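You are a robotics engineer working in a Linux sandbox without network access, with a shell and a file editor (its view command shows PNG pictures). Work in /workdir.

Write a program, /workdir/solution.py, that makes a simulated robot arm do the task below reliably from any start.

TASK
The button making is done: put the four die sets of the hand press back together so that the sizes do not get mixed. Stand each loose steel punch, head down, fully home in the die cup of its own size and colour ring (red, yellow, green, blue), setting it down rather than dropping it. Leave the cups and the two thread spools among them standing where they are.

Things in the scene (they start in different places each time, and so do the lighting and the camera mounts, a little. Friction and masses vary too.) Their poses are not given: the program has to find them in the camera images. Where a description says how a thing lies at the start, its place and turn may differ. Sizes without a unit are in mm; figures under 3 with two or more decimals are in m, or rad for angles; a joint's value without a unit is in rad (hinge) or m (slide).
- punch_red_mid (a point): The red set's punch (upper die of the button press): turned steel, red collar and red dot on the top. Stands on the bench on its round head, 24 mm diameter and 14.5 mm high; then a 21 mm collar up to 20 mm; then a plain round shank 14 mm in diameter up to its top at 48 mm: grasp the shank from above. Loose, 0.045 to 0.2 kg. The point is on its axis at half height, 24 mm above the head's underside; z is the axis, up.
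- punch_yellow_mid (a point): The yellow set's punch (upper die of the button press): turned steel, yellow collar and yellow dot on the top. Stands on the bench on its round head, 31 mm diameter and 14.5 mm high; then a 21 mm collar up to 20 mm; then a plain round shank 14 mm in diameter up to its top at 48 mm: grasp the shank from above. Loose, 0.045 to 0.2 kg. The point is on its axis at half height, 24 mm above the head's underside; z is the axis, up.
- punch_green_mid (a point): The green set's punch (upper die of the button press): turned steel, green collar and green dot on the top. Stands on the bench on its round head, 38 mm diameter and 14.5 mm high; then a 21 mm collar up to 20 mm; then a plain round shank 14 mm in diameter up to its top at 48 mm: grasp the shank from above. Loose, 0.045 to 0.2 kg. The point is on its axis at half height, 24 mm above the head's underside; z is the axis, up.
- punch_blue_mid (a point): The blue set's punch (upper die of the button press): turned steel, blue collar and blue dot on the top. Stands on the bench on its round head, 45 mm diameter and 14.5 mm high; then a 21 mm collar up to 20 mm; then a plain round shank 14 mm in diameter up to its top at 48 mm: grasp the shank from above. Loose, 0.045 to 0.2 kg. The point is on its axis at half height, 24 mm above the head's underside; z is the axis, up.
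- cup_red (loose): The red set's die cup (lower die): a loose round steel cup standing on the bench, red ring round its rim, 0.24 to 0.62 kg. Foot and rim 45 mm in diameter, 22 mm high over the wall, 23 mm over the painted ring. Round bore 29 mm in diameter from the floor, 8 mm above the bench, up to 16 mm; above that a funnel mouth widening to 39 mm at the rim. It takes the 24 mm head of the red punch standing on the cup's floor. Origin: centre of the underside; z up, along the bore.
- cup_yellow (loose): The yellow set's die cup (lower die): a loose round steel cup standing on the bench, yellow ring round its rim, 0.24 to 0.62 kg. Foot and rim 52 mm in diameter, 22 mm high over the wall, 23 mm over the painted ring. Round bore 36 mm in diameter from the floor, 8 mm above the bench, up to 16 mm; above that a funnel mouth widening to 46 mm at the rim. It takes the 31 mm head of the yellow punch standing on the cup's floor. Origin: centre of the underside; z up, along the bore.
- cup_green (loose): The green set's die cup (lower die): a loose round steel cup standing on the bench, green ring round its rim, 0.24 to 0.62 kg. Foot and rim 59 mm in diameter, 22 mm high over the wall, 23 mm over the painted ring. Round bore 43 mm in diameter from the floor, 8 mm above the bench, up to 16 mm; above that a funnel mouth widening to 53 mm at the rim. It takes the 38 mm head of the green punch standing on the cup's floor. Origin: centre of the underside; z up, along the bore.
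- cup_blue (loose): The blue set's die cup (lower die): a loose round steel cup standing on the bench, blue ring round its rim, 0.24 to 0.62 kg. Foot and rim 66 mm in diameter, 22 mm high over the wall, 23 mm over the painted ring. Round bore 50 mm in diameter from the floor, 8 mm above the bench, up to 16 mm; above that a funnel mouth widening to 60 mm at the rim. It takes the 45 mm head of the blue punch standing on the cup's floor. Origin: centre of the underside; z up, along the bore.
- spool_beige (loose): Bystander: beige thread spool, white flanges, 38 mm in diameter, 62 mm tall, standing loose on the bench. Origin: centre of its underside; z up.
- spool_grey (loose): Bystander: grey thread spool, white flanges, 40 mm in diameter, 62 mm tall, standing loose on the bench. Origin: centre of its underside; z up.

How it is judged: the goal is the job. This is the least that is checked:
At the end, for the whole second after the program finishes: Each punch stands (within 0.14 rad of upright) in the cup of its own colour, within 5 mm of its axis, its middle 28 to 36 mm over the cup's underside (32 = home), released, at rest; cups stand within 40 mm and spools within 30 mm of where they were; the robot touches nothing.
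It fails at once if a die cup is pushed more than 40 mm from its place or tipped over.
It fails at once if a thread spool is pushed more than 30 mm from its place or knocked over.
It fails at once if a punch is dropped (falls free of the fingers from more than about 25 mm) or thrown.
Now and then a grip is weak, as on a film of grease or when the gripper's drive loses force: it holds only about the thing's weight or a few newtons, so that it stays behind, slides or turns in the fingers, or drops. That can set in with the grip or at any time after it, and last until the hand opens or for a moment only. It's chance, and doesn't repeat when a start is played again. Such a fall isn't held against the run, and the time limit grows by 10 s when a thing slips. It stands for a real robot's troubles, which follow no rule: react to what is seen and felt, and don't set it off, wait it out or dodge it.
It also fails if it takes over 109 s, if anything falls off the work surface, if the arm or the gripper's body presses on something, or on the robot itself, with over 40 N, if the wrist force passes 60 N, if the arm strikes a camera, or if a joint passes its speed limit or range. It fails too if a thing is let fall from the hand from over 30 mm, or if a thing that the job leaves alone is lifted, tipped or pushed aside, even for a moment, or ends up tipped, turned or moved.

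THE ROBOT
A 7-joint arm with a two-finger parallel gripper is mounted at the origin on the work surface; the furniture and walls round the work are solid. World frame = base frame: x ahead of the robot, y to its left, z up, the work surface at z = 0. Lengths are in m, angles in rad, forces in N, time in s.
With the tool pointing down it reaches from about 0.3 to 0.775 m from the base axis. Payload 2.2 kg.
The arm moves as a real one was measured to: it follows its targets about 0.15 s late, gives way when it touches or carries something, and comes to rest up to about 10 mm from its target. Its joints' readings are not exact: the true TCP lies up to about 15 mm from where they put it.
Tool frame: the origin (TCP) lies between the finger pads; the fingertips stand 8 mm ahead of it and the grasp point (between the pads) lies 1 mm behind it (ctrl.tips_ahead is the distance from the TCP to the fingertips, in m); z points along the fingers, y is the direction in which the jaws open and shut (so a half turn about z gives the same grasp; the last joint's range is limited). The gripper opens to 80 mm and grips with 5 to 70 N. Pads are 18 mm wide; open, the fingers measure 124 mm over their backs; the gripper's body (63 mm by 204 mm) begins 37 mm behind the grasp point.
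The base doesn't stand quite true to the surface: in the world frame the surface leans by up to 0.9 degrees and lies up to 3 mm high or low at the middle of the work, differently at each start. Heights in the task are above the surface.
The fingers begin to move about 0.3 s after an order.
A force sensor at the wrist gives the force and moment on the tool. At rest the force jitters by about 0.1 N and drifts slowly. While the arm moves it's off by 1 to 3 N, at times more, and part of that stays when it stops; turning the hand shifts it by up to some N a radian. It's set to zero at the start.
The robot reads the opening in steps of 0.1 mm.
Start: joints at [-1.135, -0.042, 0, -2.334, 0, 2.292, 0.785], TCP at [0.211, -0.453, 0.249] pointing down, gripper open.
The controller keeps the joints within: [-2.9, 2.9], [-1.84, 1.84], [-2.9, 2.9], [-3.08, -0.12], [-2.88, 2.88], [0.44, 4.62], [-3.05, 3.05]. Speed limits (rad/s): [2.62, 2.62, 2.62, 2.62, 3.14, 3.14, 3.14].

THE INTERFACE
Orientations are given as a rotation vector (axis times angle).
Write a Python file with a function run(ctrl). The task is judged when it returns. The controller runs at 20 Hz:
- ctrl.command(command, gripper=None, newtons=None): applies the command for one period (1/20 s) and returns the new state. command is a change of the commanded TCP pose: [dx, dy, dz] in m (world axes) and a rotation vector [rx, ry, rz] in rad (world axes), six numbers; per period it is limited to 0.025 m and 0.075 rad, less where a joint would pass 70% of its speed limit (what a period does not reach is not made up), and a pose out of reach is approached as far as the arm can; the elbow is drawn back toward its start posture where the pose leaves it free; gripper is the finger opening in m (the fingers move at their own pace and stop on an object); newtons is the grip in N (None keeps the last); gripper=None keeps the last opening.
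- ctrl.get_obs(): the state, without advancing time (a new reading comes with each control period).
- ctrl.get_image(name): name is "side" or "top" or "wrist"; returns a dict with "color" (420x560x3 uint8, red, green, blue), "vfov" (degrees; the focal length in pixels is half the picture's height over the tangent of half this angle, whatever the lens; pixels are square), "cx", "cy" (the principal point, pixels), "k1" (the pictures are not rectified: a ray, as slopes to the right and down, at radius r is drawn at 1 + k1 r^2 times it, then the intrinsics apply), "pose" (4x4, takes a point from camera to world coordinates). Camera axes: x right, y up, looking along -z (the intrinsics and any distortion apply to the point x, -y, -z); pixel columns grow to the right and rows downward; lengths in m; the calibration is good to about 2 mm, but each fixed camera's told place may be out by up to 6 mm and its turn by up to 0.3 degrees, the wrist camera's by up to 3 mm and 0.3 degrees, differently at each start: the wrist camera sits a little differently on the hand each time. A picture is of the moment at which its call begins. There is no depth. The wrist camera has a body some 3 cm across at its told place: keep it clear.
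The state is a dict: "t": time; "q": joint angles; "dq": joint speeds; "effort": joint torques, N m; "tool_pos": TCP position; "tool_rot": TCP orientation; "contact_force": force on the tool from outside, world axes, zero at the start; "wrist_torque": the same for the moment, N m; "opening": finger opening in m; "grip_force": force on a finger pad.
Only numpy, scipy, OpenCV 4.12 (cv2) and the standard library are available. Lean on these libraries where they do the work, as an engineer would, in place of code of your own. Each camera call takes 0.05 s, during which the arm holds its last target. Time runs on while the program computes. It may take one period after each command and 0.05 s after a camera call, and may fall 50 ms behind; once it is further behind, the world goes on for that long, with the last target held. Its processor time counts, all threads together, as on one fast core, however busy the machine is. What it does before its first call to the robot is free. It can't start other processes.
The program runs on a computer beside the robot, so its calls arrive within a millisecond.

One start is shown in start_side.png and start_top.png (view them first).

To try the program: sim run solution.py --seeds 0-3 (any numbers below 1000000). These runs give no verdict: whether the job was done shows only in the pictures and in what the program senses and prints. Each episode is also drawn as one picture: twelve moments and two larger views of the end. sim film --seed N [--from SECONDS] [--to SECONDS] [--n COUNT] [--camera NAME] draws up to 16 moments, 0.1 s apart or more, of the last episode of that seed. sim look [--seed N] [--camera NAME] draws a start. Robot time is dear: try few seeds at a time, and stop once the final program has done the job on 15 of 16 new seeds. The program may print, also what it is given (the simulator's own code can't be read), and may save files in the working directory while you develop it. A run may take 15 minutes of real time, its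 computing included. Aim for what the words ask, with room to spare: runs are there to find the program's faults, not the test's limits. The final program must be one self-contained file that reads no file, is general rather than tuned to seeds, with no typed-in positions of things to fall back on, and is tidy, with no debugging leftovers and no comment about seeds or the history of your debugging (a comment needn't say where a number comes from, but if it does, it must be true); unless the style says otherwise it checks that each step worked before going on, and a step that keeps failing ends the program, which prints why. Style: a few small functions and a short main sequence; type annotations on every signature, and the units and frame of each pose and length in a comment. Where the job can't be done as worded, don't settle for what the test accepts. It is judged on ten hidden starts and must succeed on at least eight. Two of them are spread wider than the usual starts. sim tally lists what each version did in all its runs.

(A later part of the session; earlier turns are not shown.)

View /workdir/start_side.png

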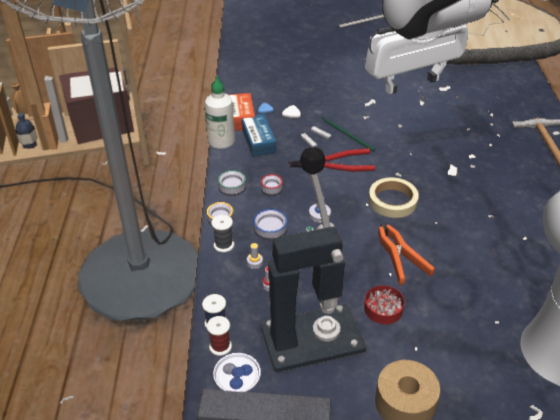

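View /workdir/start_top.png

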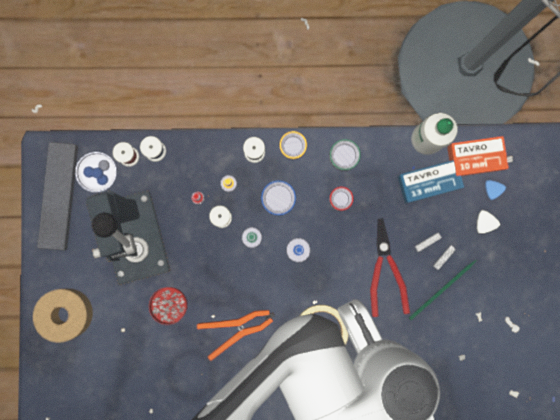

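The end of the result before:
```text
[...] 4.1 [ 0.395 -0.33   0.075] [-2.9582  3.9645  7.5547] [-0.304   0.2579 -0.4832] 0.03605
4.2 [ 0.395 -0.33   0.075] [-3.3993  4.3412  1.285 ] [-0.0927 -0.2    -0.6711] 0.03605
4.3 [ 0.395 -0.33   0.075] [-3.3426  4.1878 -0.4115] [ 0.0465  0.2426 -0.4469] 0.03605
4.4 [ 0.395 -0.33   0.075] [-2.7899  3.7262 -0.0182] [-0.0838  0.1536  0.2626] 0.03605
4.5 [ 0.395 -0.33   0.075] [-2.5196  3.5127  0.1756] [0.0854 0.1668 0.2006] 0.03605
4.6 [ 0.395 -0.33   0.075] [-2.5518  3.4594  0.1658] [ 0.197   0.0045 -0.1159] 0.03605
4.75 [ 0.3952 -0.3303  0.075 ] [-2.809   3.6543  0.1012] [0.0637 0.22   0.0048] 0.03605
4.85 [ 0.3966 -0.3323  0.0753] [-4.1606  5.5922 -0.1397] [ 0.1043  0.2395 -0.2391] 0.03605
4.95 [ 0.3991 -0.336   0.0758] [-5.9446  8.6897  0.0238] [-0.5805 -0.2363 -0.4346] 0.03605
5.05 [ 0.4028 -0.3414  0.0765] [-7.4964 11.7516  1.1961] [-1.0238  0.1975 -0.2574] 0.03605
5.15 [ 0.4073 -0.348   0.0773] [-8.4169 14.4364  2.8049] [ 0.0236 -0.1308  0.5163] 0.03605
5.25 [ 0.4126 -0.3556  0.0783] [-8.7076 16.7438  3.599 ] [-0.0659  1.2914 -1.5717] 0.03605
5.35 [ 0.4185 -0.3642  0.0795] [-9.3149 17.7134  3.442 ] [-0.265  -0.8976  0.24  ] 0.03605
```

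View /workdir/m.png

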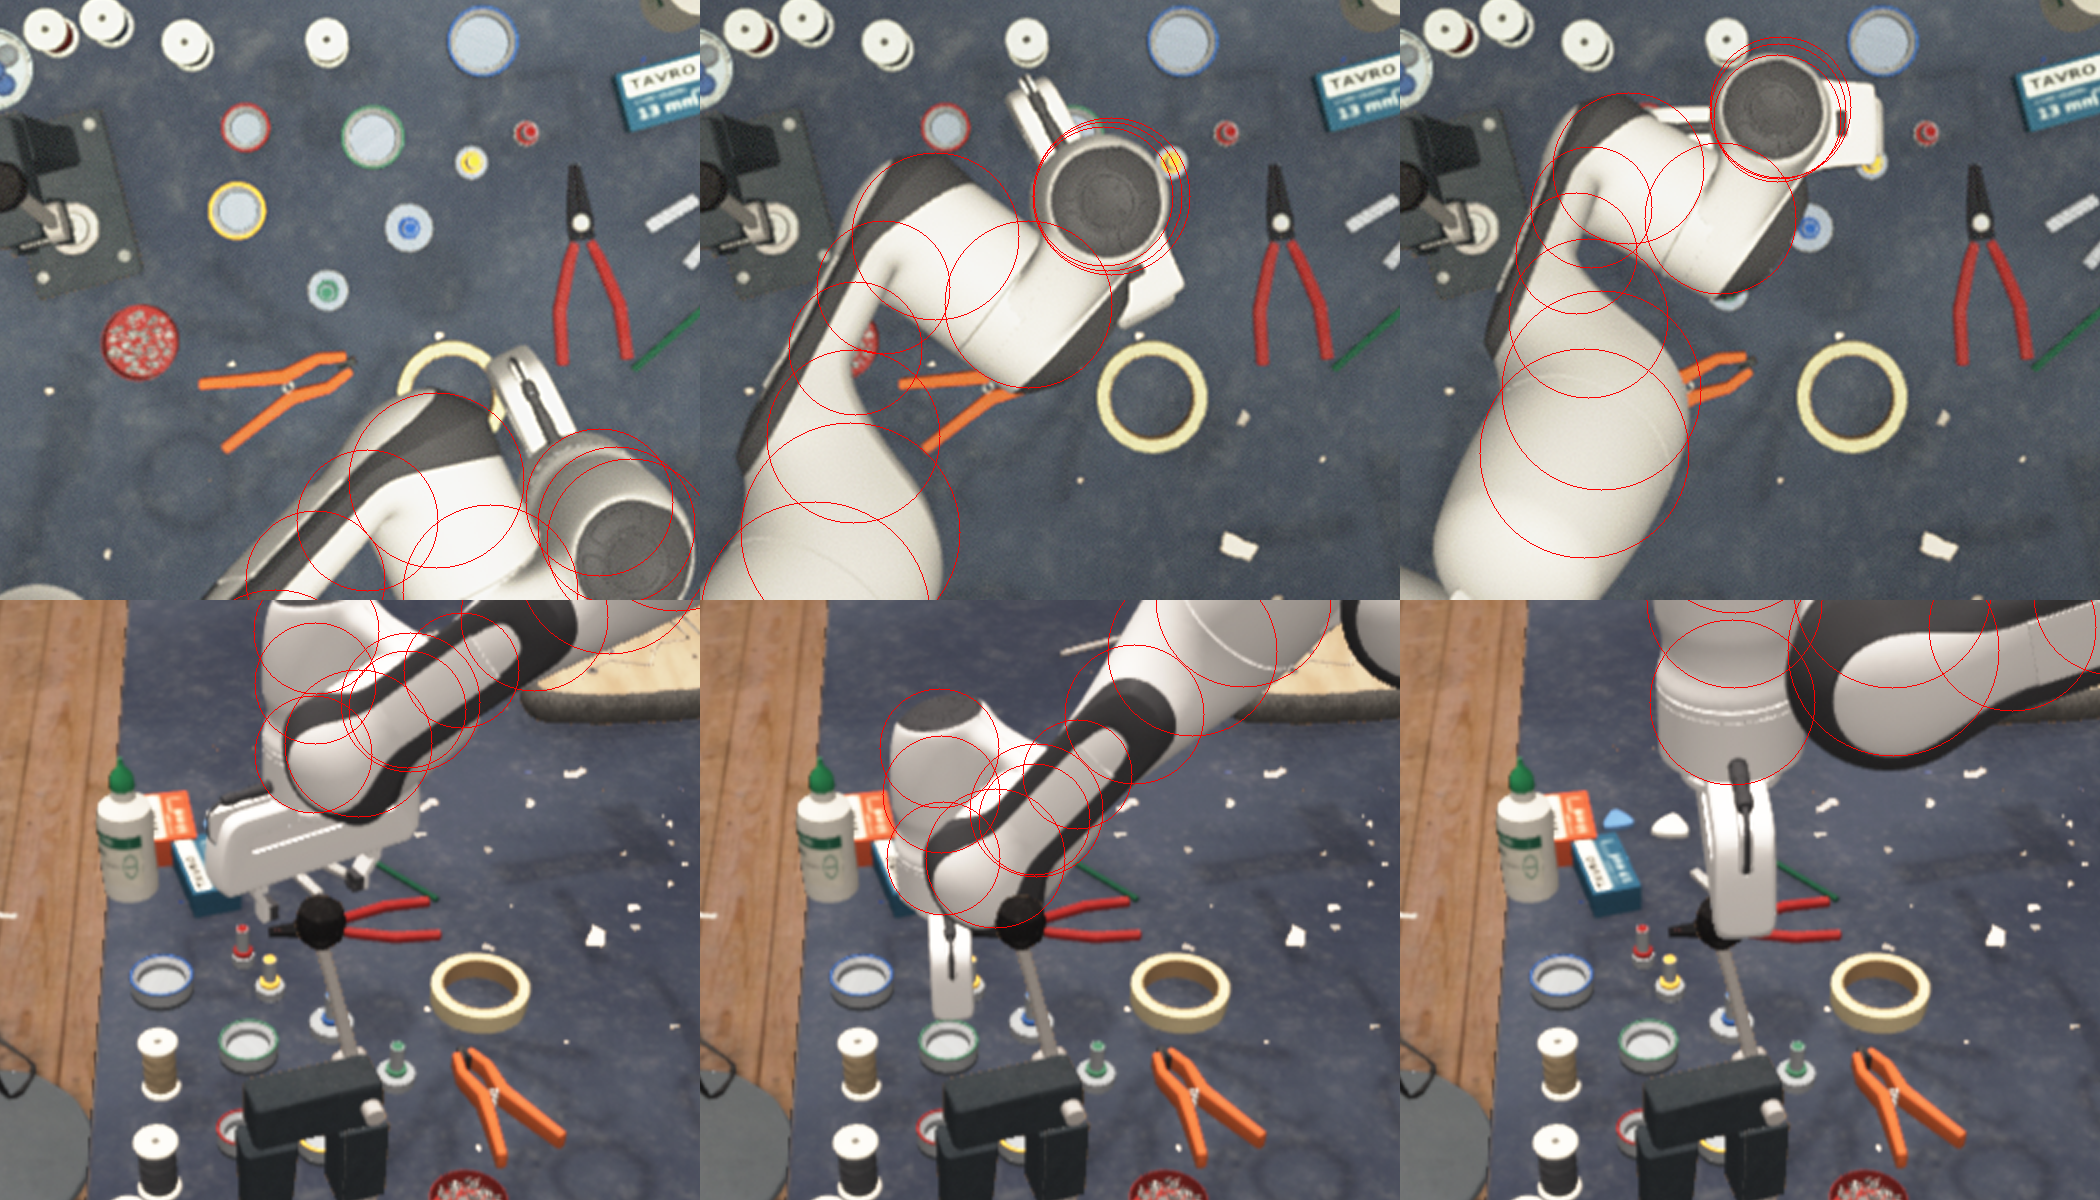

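```bash
cd /workdir; python3 -c "
import pickle,cv2,numpy as np
log,ims=pickle.load(open('d/p1.pkl','rb'))
W=[i[1]['color'][:,:,::-1] for i in ims if i[0]=='wrist']
z=lambda a:cv2.resize(a,None,fx=4,fy=4,interpolation=cv2.INTER_NEAREST)
cv2.imwrite('a.png',np.vstack([np.hstack([z(W[3][140:280,230:370]),z(W[4][200:340,180:370]),z(W[5][155:295,230:370])])]))
D=[pickle.load(open(f'd/s_{i:02d}.pkl','rb')) for i in (3,4,2)]
cv2.imwrite('m.png',np.vstack([np.hstack([d[k]['color'][:,:,::-1] for k in d]) for d in D]))
for i in range(8):
  d=pickle.load(open(f'd/s_{i:02d}.pkl','rb'));print([(round(d[k]['vfov'],1),round(d[k]['k1'],2),d[k]['pose'][:3,3].round(3)) for k in d])
"
```

View /workdir/a.png

View /workdir/m.png

```text
[(32.4, 0.11, array([ 0.42 , -0.298,  1.358])), (33.7, -0.01, array([0.504, 0.679, 0.95 ])), (60.6, -0.08, array([ 0.244, -0.528,  0.333]))]
[(32.4, 0.11, array([ 0.386, -0.321,  1.385])), (33.7, -0.01, array([0.495, 0.664, 0.957])), (60.6, -0.08, array([ 0.244, -0.528,  0.333]))]
[(32.4, 0.11, array([ 0.417, -0.296,  1.357])), (33.7, -0.01, array([0.491, 0.682, 0.953])), (60.6, -0.08, array([ 0.244, -0.528,  0.333]))]
[(32.4, 0.11, array([ 0.398, -0.281,  1.381])), (33.7, -0.01, array([0.485, 0.668, 0.953])), (60.6, -0.08, array([ 0.244, -0.528,  0.333]))]
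[(32.4, 0.11, array([ 0.381, -0.29 ,  1.387])), (33.7, -0.01, array([0.482, 0.68 , 0.933])), (60.6, -0.08, array([ 0.244, -0.528,  0.333]))]
[(32.4, 0.11, array([ 0.377, -0.335,  1.374])), (33.7, -0.01, array([0.482, 0.684, 0.951])), (60.6, -0.08, array([ 0.244, -0.528,  0.333]))]
[(32.4, 0.11, array([ 0.402, -0.283,  1.378])), (33.7, -0.01, array([0.488, 0.665, 0.959])), (60.6, -0.08, array([ 0.244, -0.528,  0.333]))]
[(32.4, 0.11, array([ 0.357, -0.316,  1.381])), (33.7, -0.01, array([0.468, 0.669, 0.967])), (60.6, -0.08, array([ 0.244, -0.528,  0.333]))]
```

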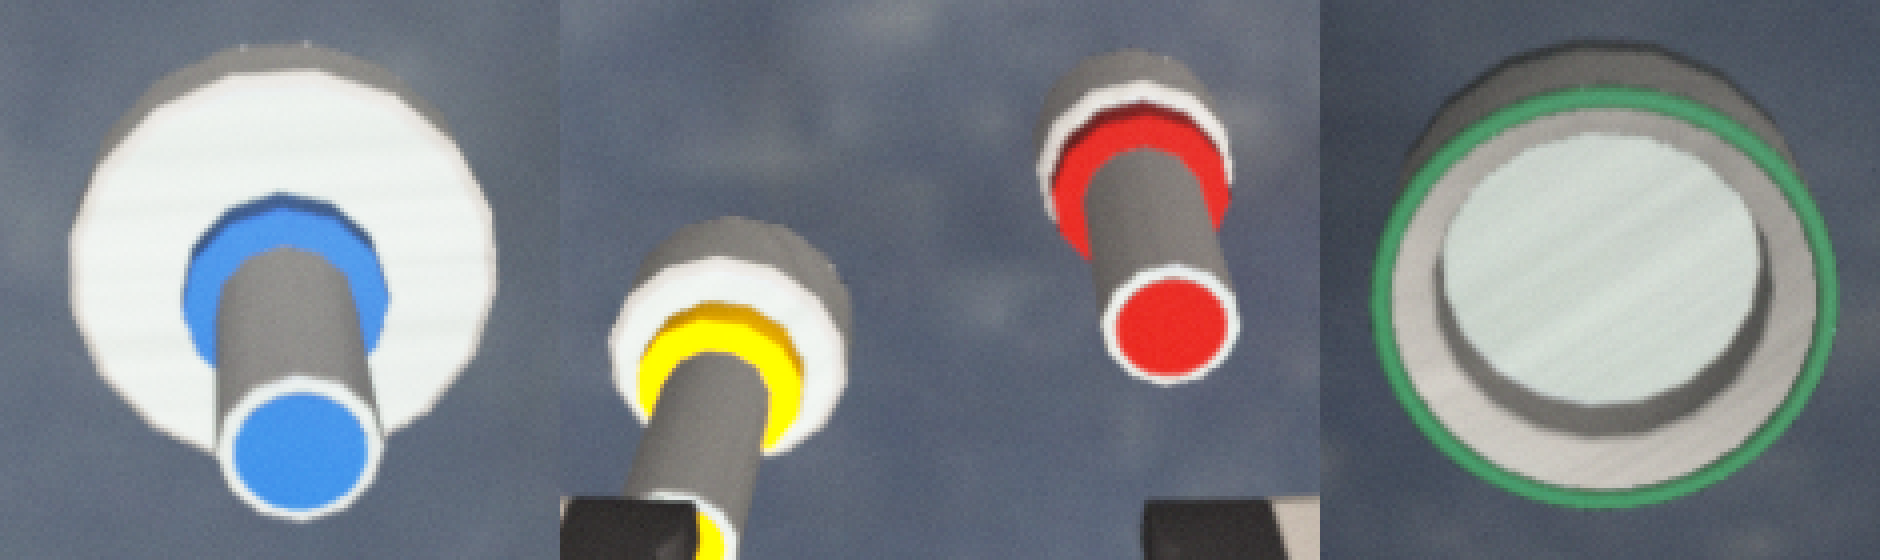

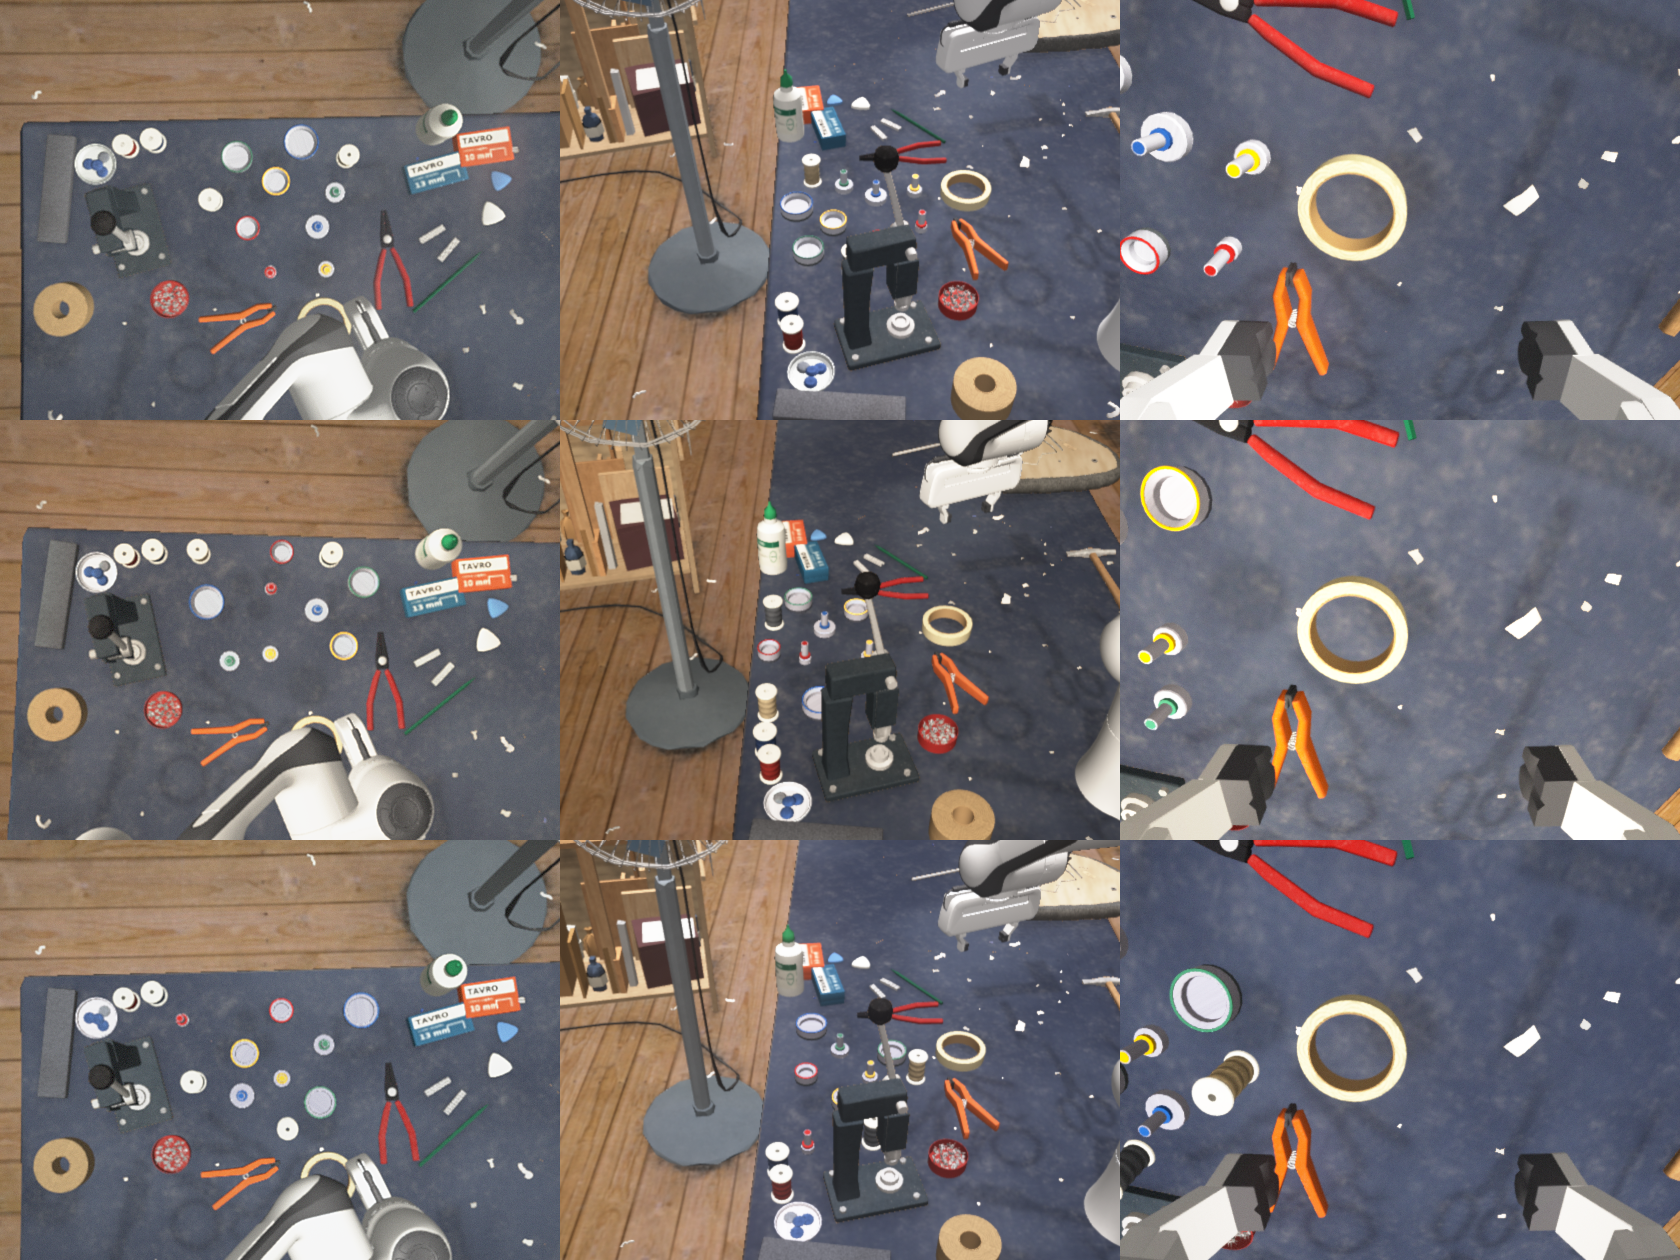

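```bash
cd /workdir; cat > per.py <<'E'
import cv2, numpy as np
from scipy import ndimage
HEAD={'red':.012,'yellow':.0155,'green':.019,'blue':.0225}
def focal(im): return im['color'].shape[0]/2/np.tan(np.radians(im['vfov']/2))
def project(im,P):
    c=(P-im['pose'][:3,3])@im['pose'][:3,:3]
    s=c[...,:2]*[1,-1]/-c[...,2:]
    return s*(1+im['k1']*(s*s).sum(-1,keepdims=True))*focal(im)+[im['cx'],im['cy']]
def backproject(im,uv,z):
    f=focal(im);K=np.array([[f,0,im['cx']],[0,f,im['cy']],[0,0,1]])
    s=cv2.undistortPoints(np.float64(uv).reshape(-1,1,2),K,np.array([im['k1'],0,0,0]))[:,0]
    d=np.c_[s[:,0],-s[:,1],-np.ones(len(s))]@im['pose'][:3,:3].T
    o=im['pose'][:3,3]
    return o+d*((z-o[2])/d[:,2:])
def paint(rgb,c):
    r,g,b=cv2.split(rgb.astype(np.float32))
    return {'red':lambda:r-np.maximum(g,b)-2*abs(g-b)*.5,'yellow':lambda:np.minimum(r,g)-b,'green':lambda:g-np.maximum(r,(r+b)/2),'blue':lambda:b-np.maximum(r,(r+g)/2)}[c]()
def disc(scale,r0,r1,n=27):
    y,x=np.mgrid[-n:n+1,-n:n+1];d=np.hypot(x,y)
    k=np.clip(r1*scale-d+.5,0,1)*(np.clip(d-r0*scale+.5,0,1) if r0 else 1)
    return np.float32(k/k.sum())
def scores(im):
    rgb=im['color'];sc=focal(im)/(im['pose'][2,3]-.02)
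    grey=rgb.min(2).astype(np.float32);bg=np.median(grey)
    m=lambda a,r0,r1:cv2.filter2D(a,-1,disc(sc,r0,r1))
    light=np.clip((grey-bg)/70,0,1)
    out={}
    for c,h in HEAD.items():
        p=paint(rgb,c);R=h+.0105
        full=np.maximum(light,np.clip(p/50,0,1))
        ring=m(p,R-.003,R)-np.maximum(m(p,0,R-.007),m(p,R+.003,R+.007))
        out['cup',c]=np.clip(ring/25,0,1)*np.clip(m(light,0,R-.005)-m(light,R+.002,R+.006),0,1)
        core=m(p,0,.009)-np.maximum(m(p,.013,.019),0)
        out['punch',c]=np.clip(core/40,0,1)*np.clip(m(full,max(h-.006,0),h-.001)-m(full,h+.002,h+.007),0,1)
    white=np.clip((grey-150)/50,0,1)
    out['spool','']=m(white,.005,.018)-m(white,.023,.028)
    return out
E
cat > t1.py <<'E'
from per import *
import pickle
base=pickle.load(open('d/s_00.pkl','rb'))['top']
res={}
for s in range(48):
    im=dict(base,color=cv2.imread(f'tops/{s}.png')[:,:,::-1].copy())
    S=scores(im);I=im['color'][:,:,::-1].copy()
    for k,m in S.items():
        m=m.copy();L=[]
        for i in range(2 if k[1] else 6):
            _,v,_,p=cv2.minMaxLoc(m);L.append((v,p));cv2.circle(m,p,14,0,-1)
        res.setdefault(k,[]).append(L)
for k,v in res.items():
    a=np.array([[x[0] for x in L] for L in v]);print(k,a.min(0).round(2),a.max(0).round(2),'margin',(a[:,0]-a[:,1]).min().round(2),(a[:,0]-a[:,1]).argmin(), v[a[:,-1].argmax()][-1],v[a[:,-2].argmax()][-2])
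E
python3 t1.py
```

```text
('cup', 'red') [0.87 0.52] [1.  0.8] margin 0.18 11 (0.7997525930404663, (316, 187)) (0.9998205304145813, (309, 260))
('punch', 'red') [0.83 0.41] [0.97 0.46] margin 0.38 11 (0.4582298696041107, (424, 303)) (0.968956708908081, (342, 225))
('cup', 'yellow') [0.91 0.12] [1.   0.93] margin 0.04 17 (0.9305604100227356, (205, 183)) (0.996776819229126, (208, 232))
('punch', 'yellow') [0.8  0.18] [0.99 0.25] margin 0.6 41 (0.25062817335128784, (332, 301)) (0.9904327392578125, (195, 184))
('cup', 'green') [0.68 0.07] [1.   0.13] margin 0.59 41 (0.1332806497812271, (450, 137)) (0.9997095465660095, (321, 258))
('punch', 'green') [0.5  0.24] [0.79 0.36] margin 0.18 44 (0.3603966236114502, (458, 107)) (0.7923420667648315, (263, 265))
('cup', 'blue') [0.89 0.26] [1.   0.38] margin 0.52 20 (0.37551960349082947, (160, 147)) (0.9991690516471863, (330, 247))
('punch', 'blue') [0.58 0.23] [0.82 0.3 ] margin 0.3 5 (0.29627394676208496, (103, 169)) (0.8157815933227539, (316, 190))
('spool', '') [0.93 0.9  0.87 0.86 0.83 0.7 ] [1.   0.99 0.98 0.94 0.92 0.91] margin 0.0 42 (0.9065430760383606, (145, 136)) (0.9235360026359558, (117, 142))
```

```bash
cd /workdir; python3 - <<'E'
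import re
s=open('per.py').read()
a=s.index('def paint');b=s.index('def disc')
s=s[:a]+'''def paint(rgb,c):
    r,g,b=cv2.split(rgb.astype(np.float32))
    if c=='red': return r-g-1.5*np.maximum(g-b,0)
    if c=='yellow': return np.minimum(r,g)-b
    if c=='green': return g-np.maximum(r,(r+b)/2)
    return b-np.maximum(r,(r+g)/2)
'''+s[b:]
s=s.replace("np.clip(ring/25,0,1)","np.clip(ring/FULL[c],0,1)").replace("np.clip(core/40,0,1)","np.clip(core/FULL[c],0,1)").replace("def focal","FULL={'red':50,'yellow':70,'green':25,'blue':35}\ndef focal")
open('per.py','w').write(s)
E
python3 t1.py
cat > t2.py <<'E'
from per import *
import pickle,time
O=[]
for i in range(8):
    D=pickle.load(open(f'd/s_{i:02d}.pkl','rb'));row=[]
    for n in ('top','side'):
        rgb=cv2.blur(D[n]['color'],(3,3)).astype(np.float32)
        uv=project(D[n],np.stack(np.meshgrid(np.linspace(.3,.6,40),np.linspace(-.5,-.15,40),[0]),-1).reshape(-1,3)).astype(int)
        bg=np.median(rgb[uv[:,1],uv[:,0]],0)
        rel=rgb/bg; v=rel.mean(2); tint=(rel[...,0]-rel[...,2])/v
        dark=(rel[...,2]<.62)
        wood=(rgb[...,0]>1.3*rgb[...,2])
        light=(v>1.5)&~wood
        M=np.dstack([dark*255,light*255,wood*80]).astype(np.uint8);row.append(M)
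        print(i,n,bg)
    O.append(np.hstack(row))
cv2.imwrite('m.png',np.vstack([np.hstack(O[k:k+2]) for k in range(0,8,2)]))
E
python3 t2.py
```

View /workdir/m.png

```text
('cup', 'red') [0.87 0.15] [1.   0.22] margin 0.72 23 (0.21644726395606995, (162, 299)) (0.9998205304145813, (309, 260))
('punch', 'red') [0.84 0.44] [0.97 0.51] margin 0.35 11 (0.5056149363517761, (415, 314)) (0.9704870581626892, (244, 223))
('cup', 'yellow') [0.91 0.04] [1.   0.34] margin 0.63 17 (0.34342458844184875, (205, 183)) (0.996776819229126, (208, 232))
('punch', 'yellow') [0.8 0.1] [0.99 0.14] margin 0.69 41 (0.1432160884141922, (332, 301)) (0.9904327392578125, (195, 184))
('cup', 'green') [0.68 0.07] [1.   0.13] margin 0.59 41 (0.1332806497812271, (450, 137)) (0.9997095465660095, (321, 258))
('punch', 'green') [0.8  0.27] [0.99 0.38] margin 0.45 44 (0.37889009714126587, (462, 116)) (0.9889557361602783, (186, 198))
('cup', 'blue') [0.69 0.18] [1.   0.27] margin 0.46 17 (0.26822829246520996, (160, 147)) (0.9991492629051208, (243, 180))
('punch', 'blue') [0.58 0.26] [0.82 0.31] margin 0.29 29 (0.30745160579681396, (86, 151)) (0.8157815933227539, (316, 190))
('spool', '') [0.93 0.9  0.87 0.86 0.83 0.7 ] [1.   0.99 0.98 0.94 0.92 0.91] margin 0.0 42 (0.9065430760383606, (145, 136)) (0.9235360026359558, (117, 142))
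0 top [ 93. 101. 110.]
0 side [ 88.  91. 101.]
1 top [ 93.  99. 113.]
1 side [ 85.  90. 107.]
2 top [ 88.  94. 109.]
2 side [ 86.  91. 109.]
3 top [ 90.  94. 105.]
3 side [ 92.  95. 112.]
4 top [ 94.  95. 104.]
4 side [73. 74. 83.]
5 top [ 92.  97. 110.]
5 side [ 78.  82. 100.]
6 top [ 87.  91. 106.]
6 side [ 83.  88. 107.]
7 top [ 95. 101. 111.]
7 side [ 87.  88. 101.]
```

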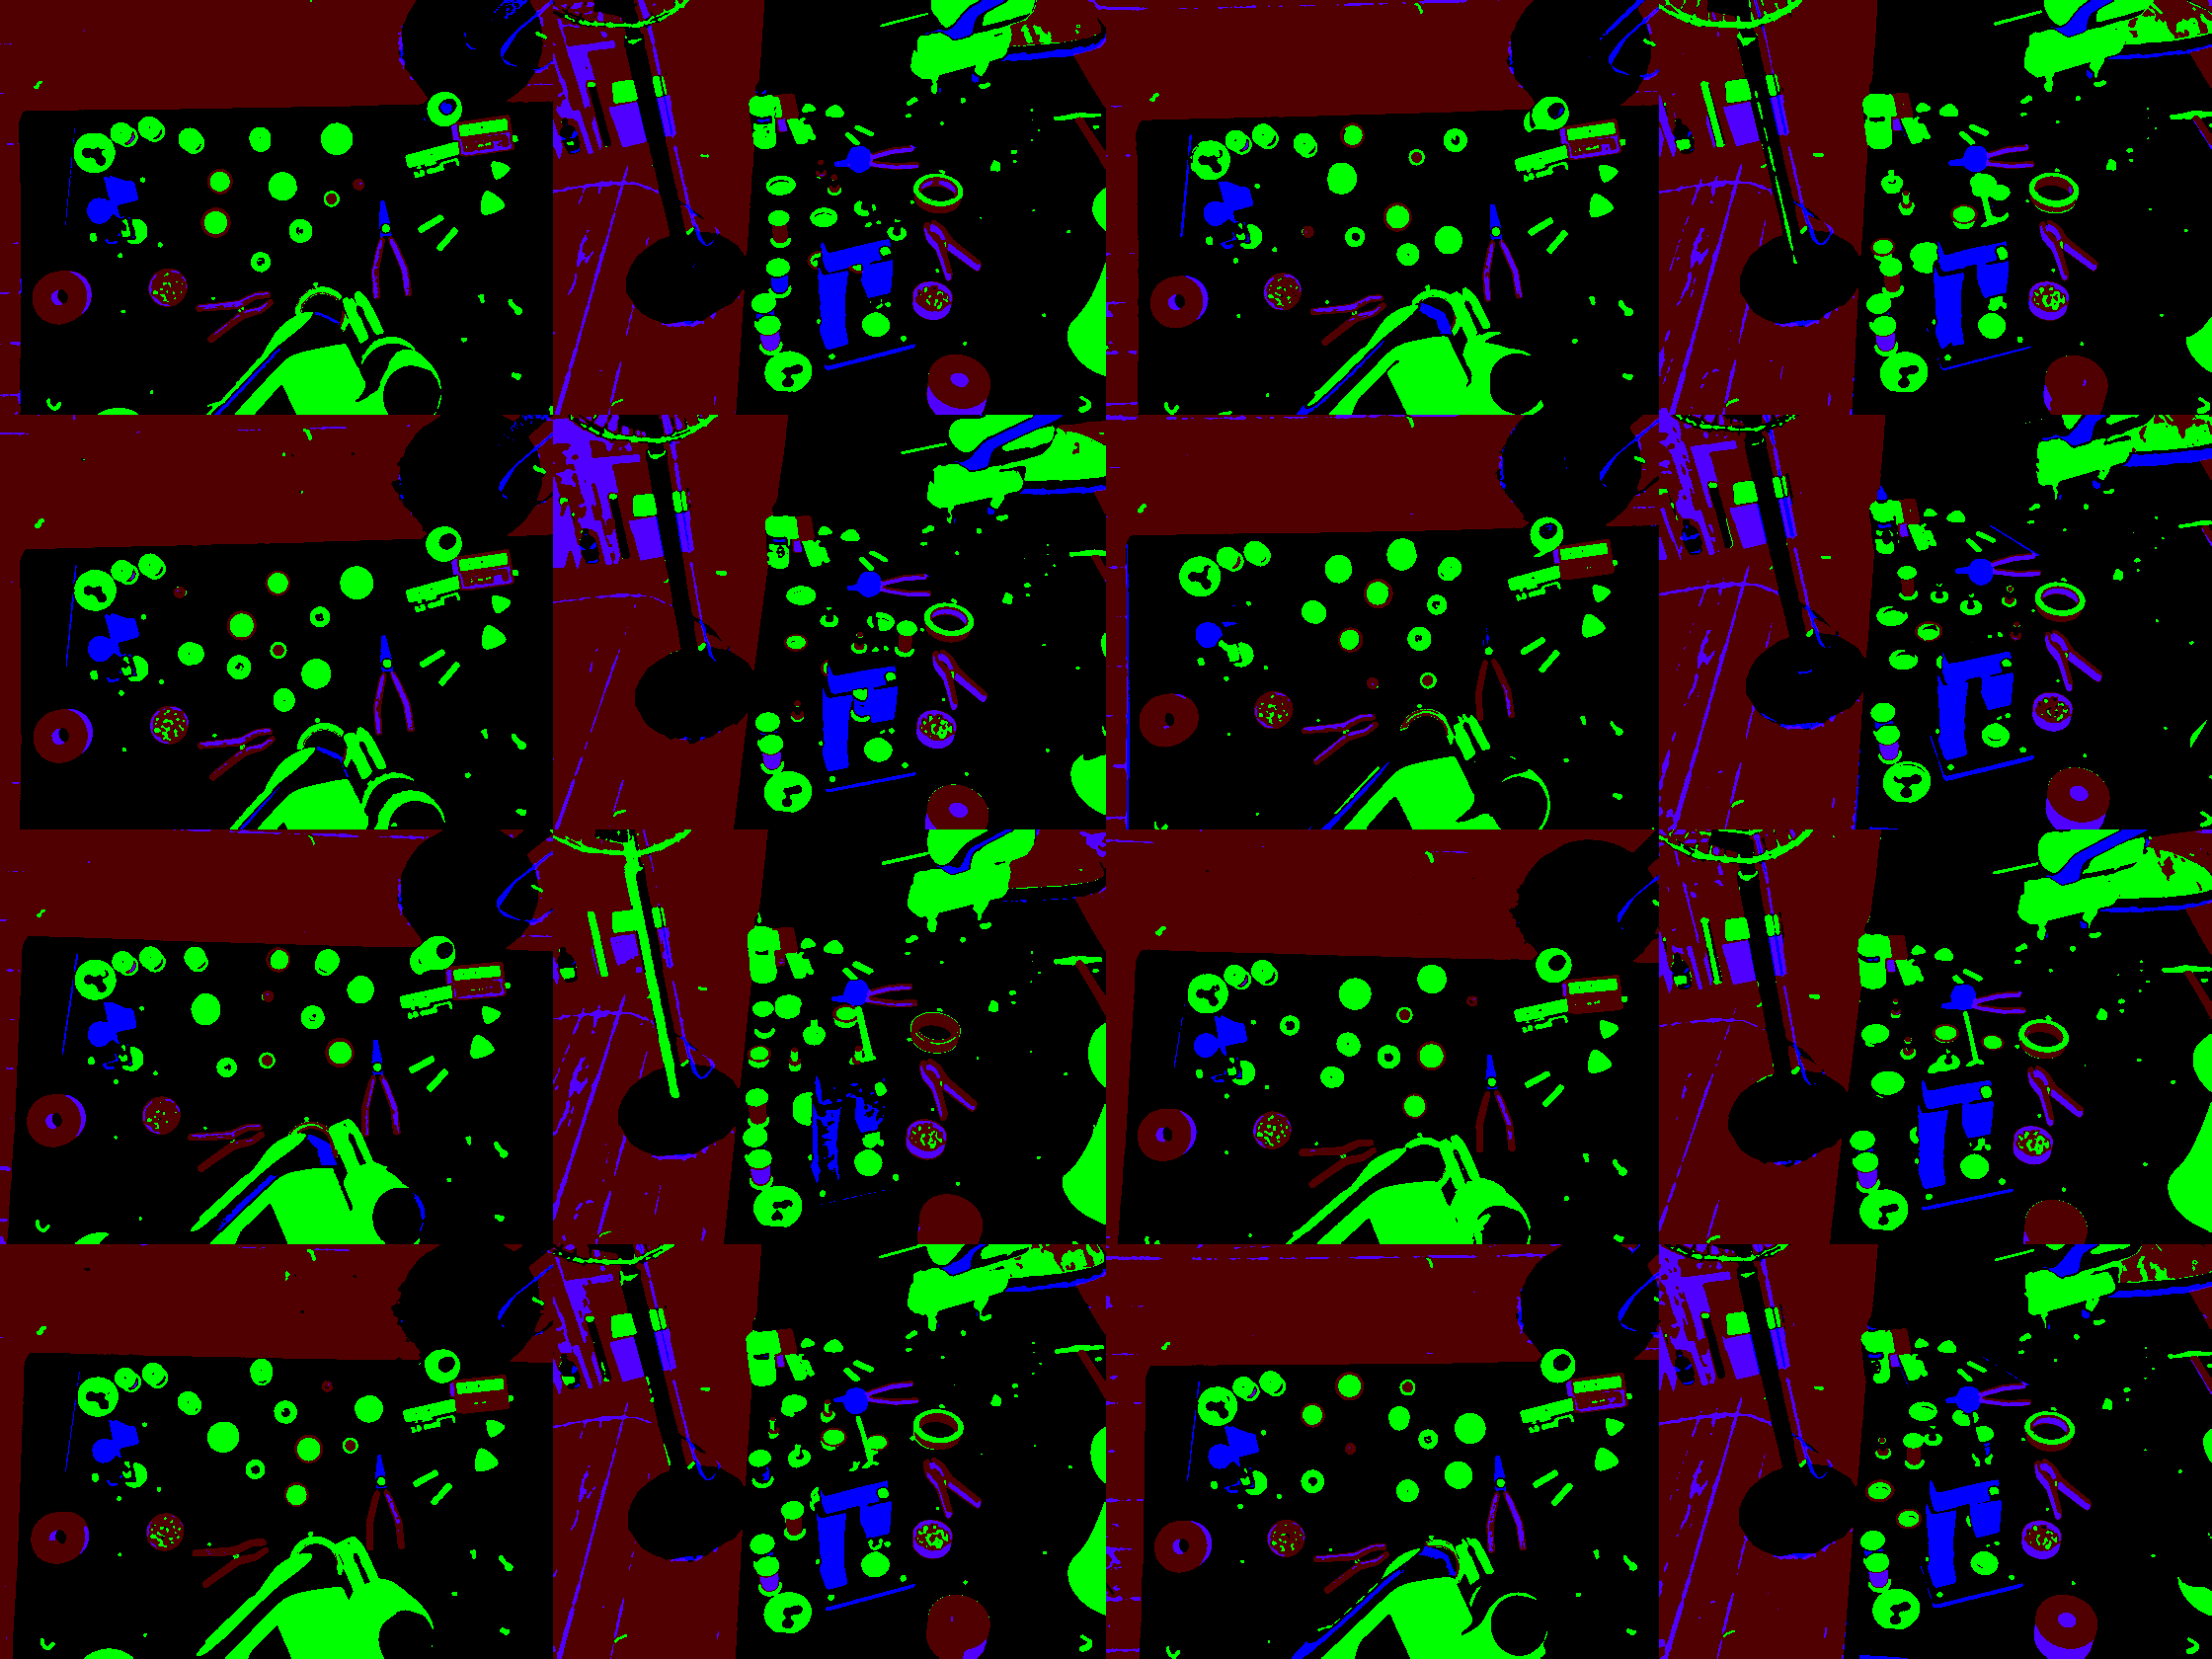

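```bash
cd /workdir; cat > t3.py <<'E'
from per import *
import pickle
np.set_printoptions(precision=3,suppress=True)
D=pickle.load(open('d/s_00.pkl','rb'));log,ims=pickle.load(open('d/p1.pkl','rb'))
f=lambda p,z:backproject(D['top'],np.array(p)/3+[-.33,79.67],z)
k=f([(302,400)],.373)[0];print(k)
print('head',f([(250,315),(335,292),(385,470),(300,492)],.235)-k)
print('plate',f([(450,283),(513,525),(363,568)],.015)-k)
print('col',f([(410,310),(418,360)],.015)-k, f([(410,462)],.04)-k, f([(385,455)],.24)-k)
print('bottle',f([(1362,83)],.16),f([(1350,90)],.13))
K=k
segs=[((0,0,0),(0,0,0),.021),((0,0,0),(-.033,.003,-.14),.008),((-.035,.027,-.155),(.05,.045,-.155),.028),((.045,.04,-.155),(.045,.04,-.36),.03),((-.032,.02,-.14),(-.032,.02,-.27),.03)]
O=[]
for im,c in [(D['top'],(slice(150,290),slice(60,200))),(D['side'],(slice(130,380),slice(200,450))),([i[1] for i in ims if i[0]=='wrist'][-1],(slice(40,320),slice(150,430)))]:
    I=cv2.resize(im['color'][:,:,::-1],None,fx=4,fy=4,interpolation=cv2.INTER_CUBIC);I=np.uint8(255*(I/255)**.6)
    for a,b,r in segs:
        for t in np.linspace(0,1,4):
            P=K+np.array(a)*(1-t)+np.array(b)*t;uv=project(im,P);d=-((P-im['pose'][:3,3])@im['pose'][:3,2])
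            cv2.circle(I,tuple((uv*4+1.5).astype(int)),int(4*r*focal(im)/d),(0,0,255),1)
    O.append(cv2.resize(I[c[0].start*4:c[0].stop*4,c[1].start*4:c[1].stop*4],(700,700)))
cv2.imwrite('m.png',np.hstack(O))
E
python3 t3.py
```

View /workdir/m.png

```text
[ 0.429 -0.055  0.373]
head [[ 0.045  0.059 -0.138]
 [ 0.056  0.016 -0.138]
 [-0.036 -0.007 -0.138]
 [-0.046  0.036 -0.138]]
plate [[ 0.073 -0.003 -0.358]
 [-0.076 -0.039 -0.358]
 [-0.101  0.053 -0.358]]
col [[ 0.057  0.022 -0.358]
 [ 0.026  0.017 -0.358]] [[-0.036  0.018 -0.333]] [[-0.028 -0.009 -0.133]]
bottle [[ 0.594 -0.587  0.16 ]] [[ 0.595 -0.588  0.13 ]]
```

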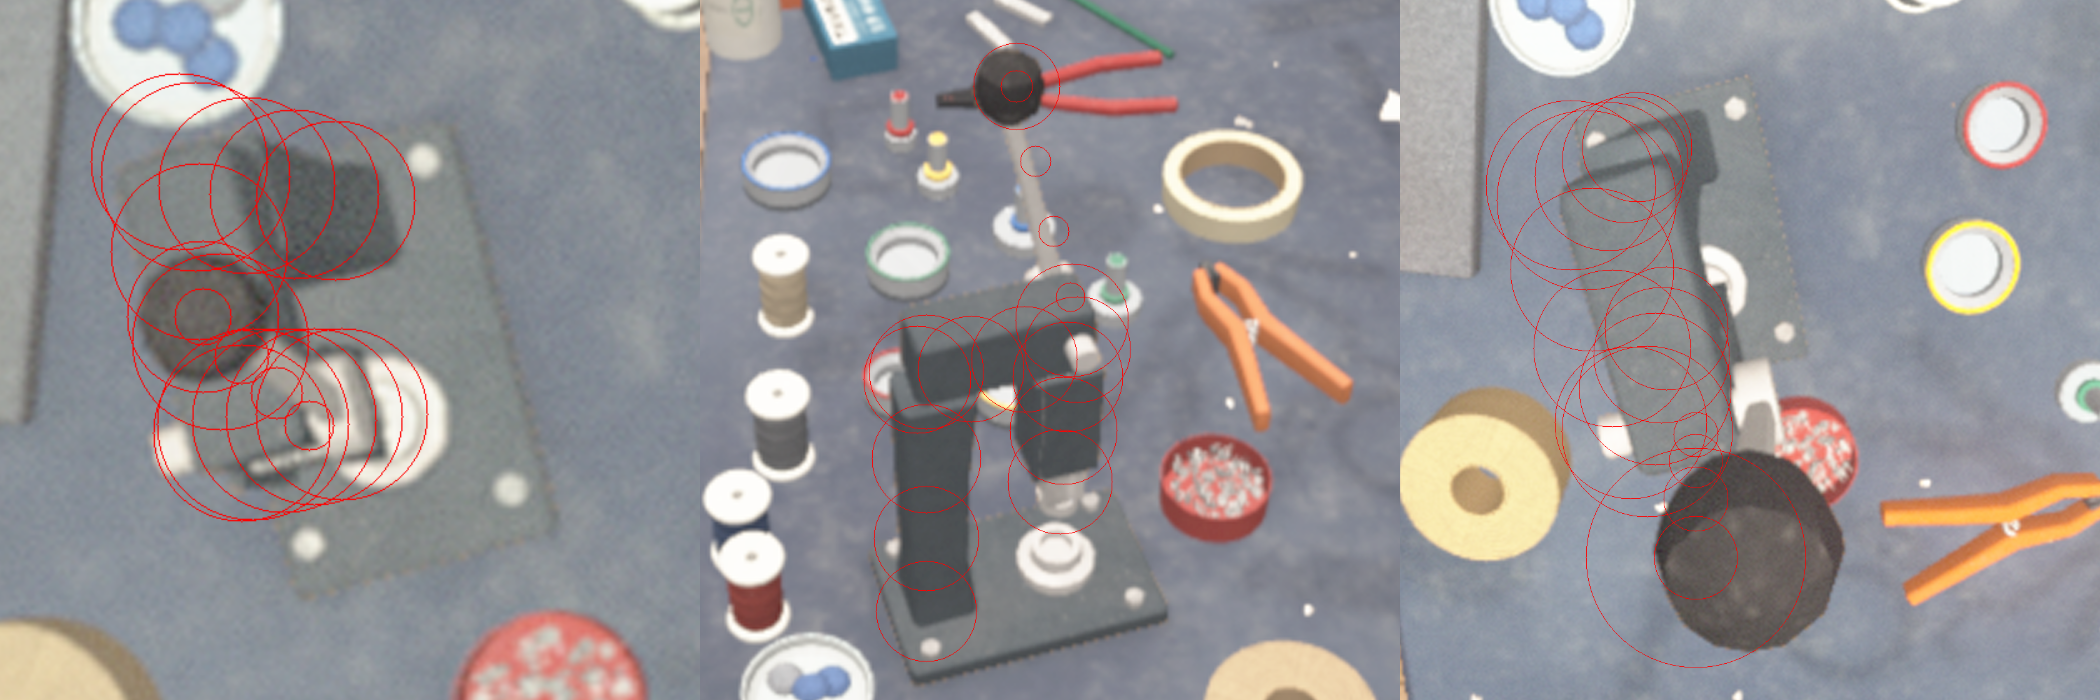

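```bash
cd /workdir; cat >> per.py <<'E'
from scipy.optimize import least_squares
UP=np.array([0,0,1.])
def ring(centre,radius,n=48):
    a=np.linspace(0,2*np.pi,n,endpoint=False)
    return centre+radius*np.c_[np.cos(a),np.sin(a),0*a]
def sample(img,uv):
    uv=np.float32(uv)
    return cv2.remap(img,uv[...,0],uv[...,1],cv2.INTER_LINEAR,borderMode=cv2.BORDER_REPLICATE)
def fit_edges(im,p,model,x):
    """model(x, grow)-> points"""
    for reach in (6,4,3):
        uv=project(im,model(x,0));n=project(im,model(x,1e-4))-uv;n/=np.linalg.norm(n,axis=1,keepdims=True)
        t=np.arange(-reach,reach+.01,.25)
        fall=-ndimage.gaussian_filter1d(sample(p,uv[:,None]+n[:,None]*t[:,None]),3,axis=1,order=1,mode='nearest')*4
        k=fall.argmax(1);peak=fall.max(1)
        w=np.maximum(fall-.6*peak[:,None],0)*(abs(t-t[k,None])<1.5)+1e-9
        e=uv+n*((w@t)/w.sum(1))[:,None]
        ok=peak>max(.3*np.percentile(peak,80),6)
        r=least_squares(lambda x:(((project(im,model(x,0))-e)*n).sum(1))*ok,x,loss='cauchy',f_scale=.4,x_scale=1e-3,max_nfev=12)
        x=r.x
    return x,(ok&(abs(r.fun)<.8)),r.fun,e
def cup_model(c):
    R=HEAD[c]+.0105
    return lambda x,g:np.r_[ring(x+.0225*UP,R-RI-g),ring(x+.022*UP,R-RO+g)]
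RI=.0026;RO=0.0001;DOT=.0056
def punch_model(im):
    def m(x,g):
        top=x[:3]+.048*UP;ax=np.r_[x[3:5]/.048,1]
        v=im['pose'][:3,3]-top;a=np.arctan2(v[1],v[0])+np.linspace(-1.4,1.4,24)
        return np.r_[ring(top,DOT+g,32),top-.0335*ax+(.01035+g)*np.c_[np.cos(a),np.sin(a),0*a]]
    return m
E
cat > t4.py <<'E'
from per import *
import per,pickle,time
np.set_printoptions(precision=1,suppress=True)
log,ims=pickle.load(open('d/p1.pkl','rb'));W=[i[1] for i in ims if i[0]=='wrist']
def coarse(im,p,guess,h,radii,isring):
    y,x=np.mgrid[-70:71,-70:71]*.001
    P=np.dstack([x,y,0*x])+guess+h*UP
    o=sample(np.clip(p/90,0,1),project(im,P));best=(-1,)
    for r in radii:
        m=lambda a,b:cv2.filter2D(o,-1,disc(1000,a,b,45))
        s=m(r-.001,r+.001)-np.maximum(m(r-.005,r-.003),m(r+.003,r+.005)) if isring else m(0,r-.001)-m(r+.0005,r+.002)
        s[np.hypot(x,y)>.03]=-1
        _,v,_,(i,j)=cv2.minMaxLoc(s)
        if v>best[0]:best=(v,P[j,i],r)
    return best
top=ims[0][1];S=scores(top)
for (kind,c),m in S.items():
    if not c: continue
    g=backproject(top,cv2.minMaxLoc(m)[3],.022)[0]*[1,1,0];print(kind,c,g*1000);rays=[]
    for k,im in enumerate(W[:7]):
        uv=project(im,g+.03*UP)
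        if not(25<uv[0]<535 and 25<uv[1]<330):continue
        p=paint(im['color'],c);cam=im['pose'][:3,3];t=time.time()
        if kind=='cup':
            R=HEAD[c]+.0092;v,P,r=coarse(im,p,g,.0225,R*np.linspace(.9,1.1,7),1);x=cam+(P-cam)*R/r-.0225*UP
            x,ok,res,e=fit_edges(im,p,cup_model(c),x);F=x+.0225*UP;st=(res[:48][ok[:48]].mean(),res[48:][ok[48:]].mean())
        else:
            v,P,r=coarse(im,p,g,.048,[.0056],0)
            x,ok,res,e=fit_edges(im,p,punch_model(im),np.r_[P-.048*UP,0,0]);F=x[:3]+.048*UP;st=(res[:32][ok[:32]].mean(),res[32:][ok[32:]].mean())
        print('  ',k,'%.2f'%v,x*1000,'%.2f'%ok.mean(),np.array(st)*10,'rng %.0f'%(1000*np.linalg.norm(F-cam)),'%.0fms'%(1000*(time.time()-t)))
        if ok.mean()>.6 and 0<k<4: rays.append((cam,(F-cam)/np.linalg.norm(F-cam)))
    if len(rays)>1: print('   tri',1000*(np.linalg.solve(sum(np.eye(3)-np.outer(d,d) for o,d in rays),sum((np.eye(3)-np.outer(d,d))@o for o,d in rays))-(F-x[:3])))
E
python3 t4.py 2>/dev/null
```

```text
cup red [ 481.4 -191.7    0. ]
   1 0.97 [ 488.1 -205.2    2.3] 0.91 [-2.4 -1.4] rng 326 46ms
   5 0.97 [ 486.7 -204.3    3.2] 0.86 [-1.3 -1.6] rng 209 46ms
   6 0.96 [ 486.8 -204.2    3.3] 0.86 [-1.2 -1.5] rng 209 48ms
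punch red [ 472.8 -451.7    0. ]
   4 0.91 [ 474.6 -466.3    4.6    1.     1.5] 0.84 [-0.2  0.1] rng 149 28ms
cup yellow [ 406.  -182.9    0. ]
   1 0.92 [ 410.8 -197.1    3.3] 0.88 [-2.5 -1.7] rng 331 45ms
punch yellow [ 446.1 -399.5    0. ]
   1 0.36 [ 453.5 -416.1   -6.     0.4    0.4] 1.00 [ 0.4 -0.8] rng 242 19ms
   2 0.55 [ 455.7 -412.9    3.2    0.2    0.8] 0.64 [ 0.5 -0.3] rng 130 20ms
   3 0.35 [ 444.9 -408.9   21.4   -4.1    0.7] 0.12 [0.8 nan] rng 90 22ms
   4 0.40 [ 441.2 -411.8   -3.1   -2.6    1.5] 0.62 [-0.2  0.3] rng 177 23ms
   5 0.77 [ 452.1 -414.9    7.8    4.1    4.6] 1.00 [ 0.5 -0.9] rng 199 21ms
   6 0.79 [ 451.8 -415.1    7.4    4.     4.4] 1.00 [ 0.5 -1. ] rng 199 20ms
   tri [ 453.5 -413.4   14.1]
cup green [ 471.8 -309.5    0. ]
   1 0.61 [ 477.9 -323.6    4.4] 1.00 [-1.1 -0.7] rng 269 46ms
   2 0.76 [ 479.1 -320.7    5.1] 0.85 [-0.8 -0.6] rng 179 45ms
   3 0.75 [ 479.4 -320.2    5.4] 0.81 [-0.7 -0.7] rng 162 46ms
   5 0.59 [ 477.  -322.8    6. ] 0.97 [-0.9 -1.3] rng 181 46ms
   6 0.57 [ 477.1 -322.7    6.1] 0.98 [-0.9 -1.3] rng 180 46ms
   tri [ 476.4 -325.9   14. ]
punch green [ 330.7 -264.4    0. ]
   0 0.82 [ 335.1 -267.2   -8.4   -0.7   -1.8] 1.00 [ 0.5 -0.5] rng 403 18ms
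   1 0.76 [ 333.3 -277.2    1.4    2.4   -1.3] 1.00 [ 0.5 -0.5] rng 291 19ms
cup blue [ 556.7 -412.7    0. ]
   4 0.51 [ 562.3 -426.     4.8] 0.70 [-2.7 -2. ] rng 151 48ms
   5 0.35 [ 565.4 -425.5    7.9] 0.43 [1.2 1.1] rng 196 45ms
   6 0.34 [ 565.5 -425.5    7.8] 0.42 [1.3 1.2] rng 195 45ms
punch blue [ 388.2 -341.1    0. ]
   0 0.83 [ 399.2 -341.5  -16.4   -0.1    1.1] 0.98 [ 0.3 -0.6] rng 387 22ms
   1 0.93 [ 390.5 -353.9   -2.9    0.3    0.9] 1.00 [ 0.3 -0.3] rng 251 17ms
   2 0.89 [ 393.2 -351.9    3.4    0.7    0.1] 0.96 [ 0.5 -0.4] rng 142 20ms
   3 0.87 [ 393.6 -351.7    4.6    1.    -0.6] 0.95 [ 0.5 -0.7] rng 122 24ms
   tri [ 396.9 -357.7   17.1]
```

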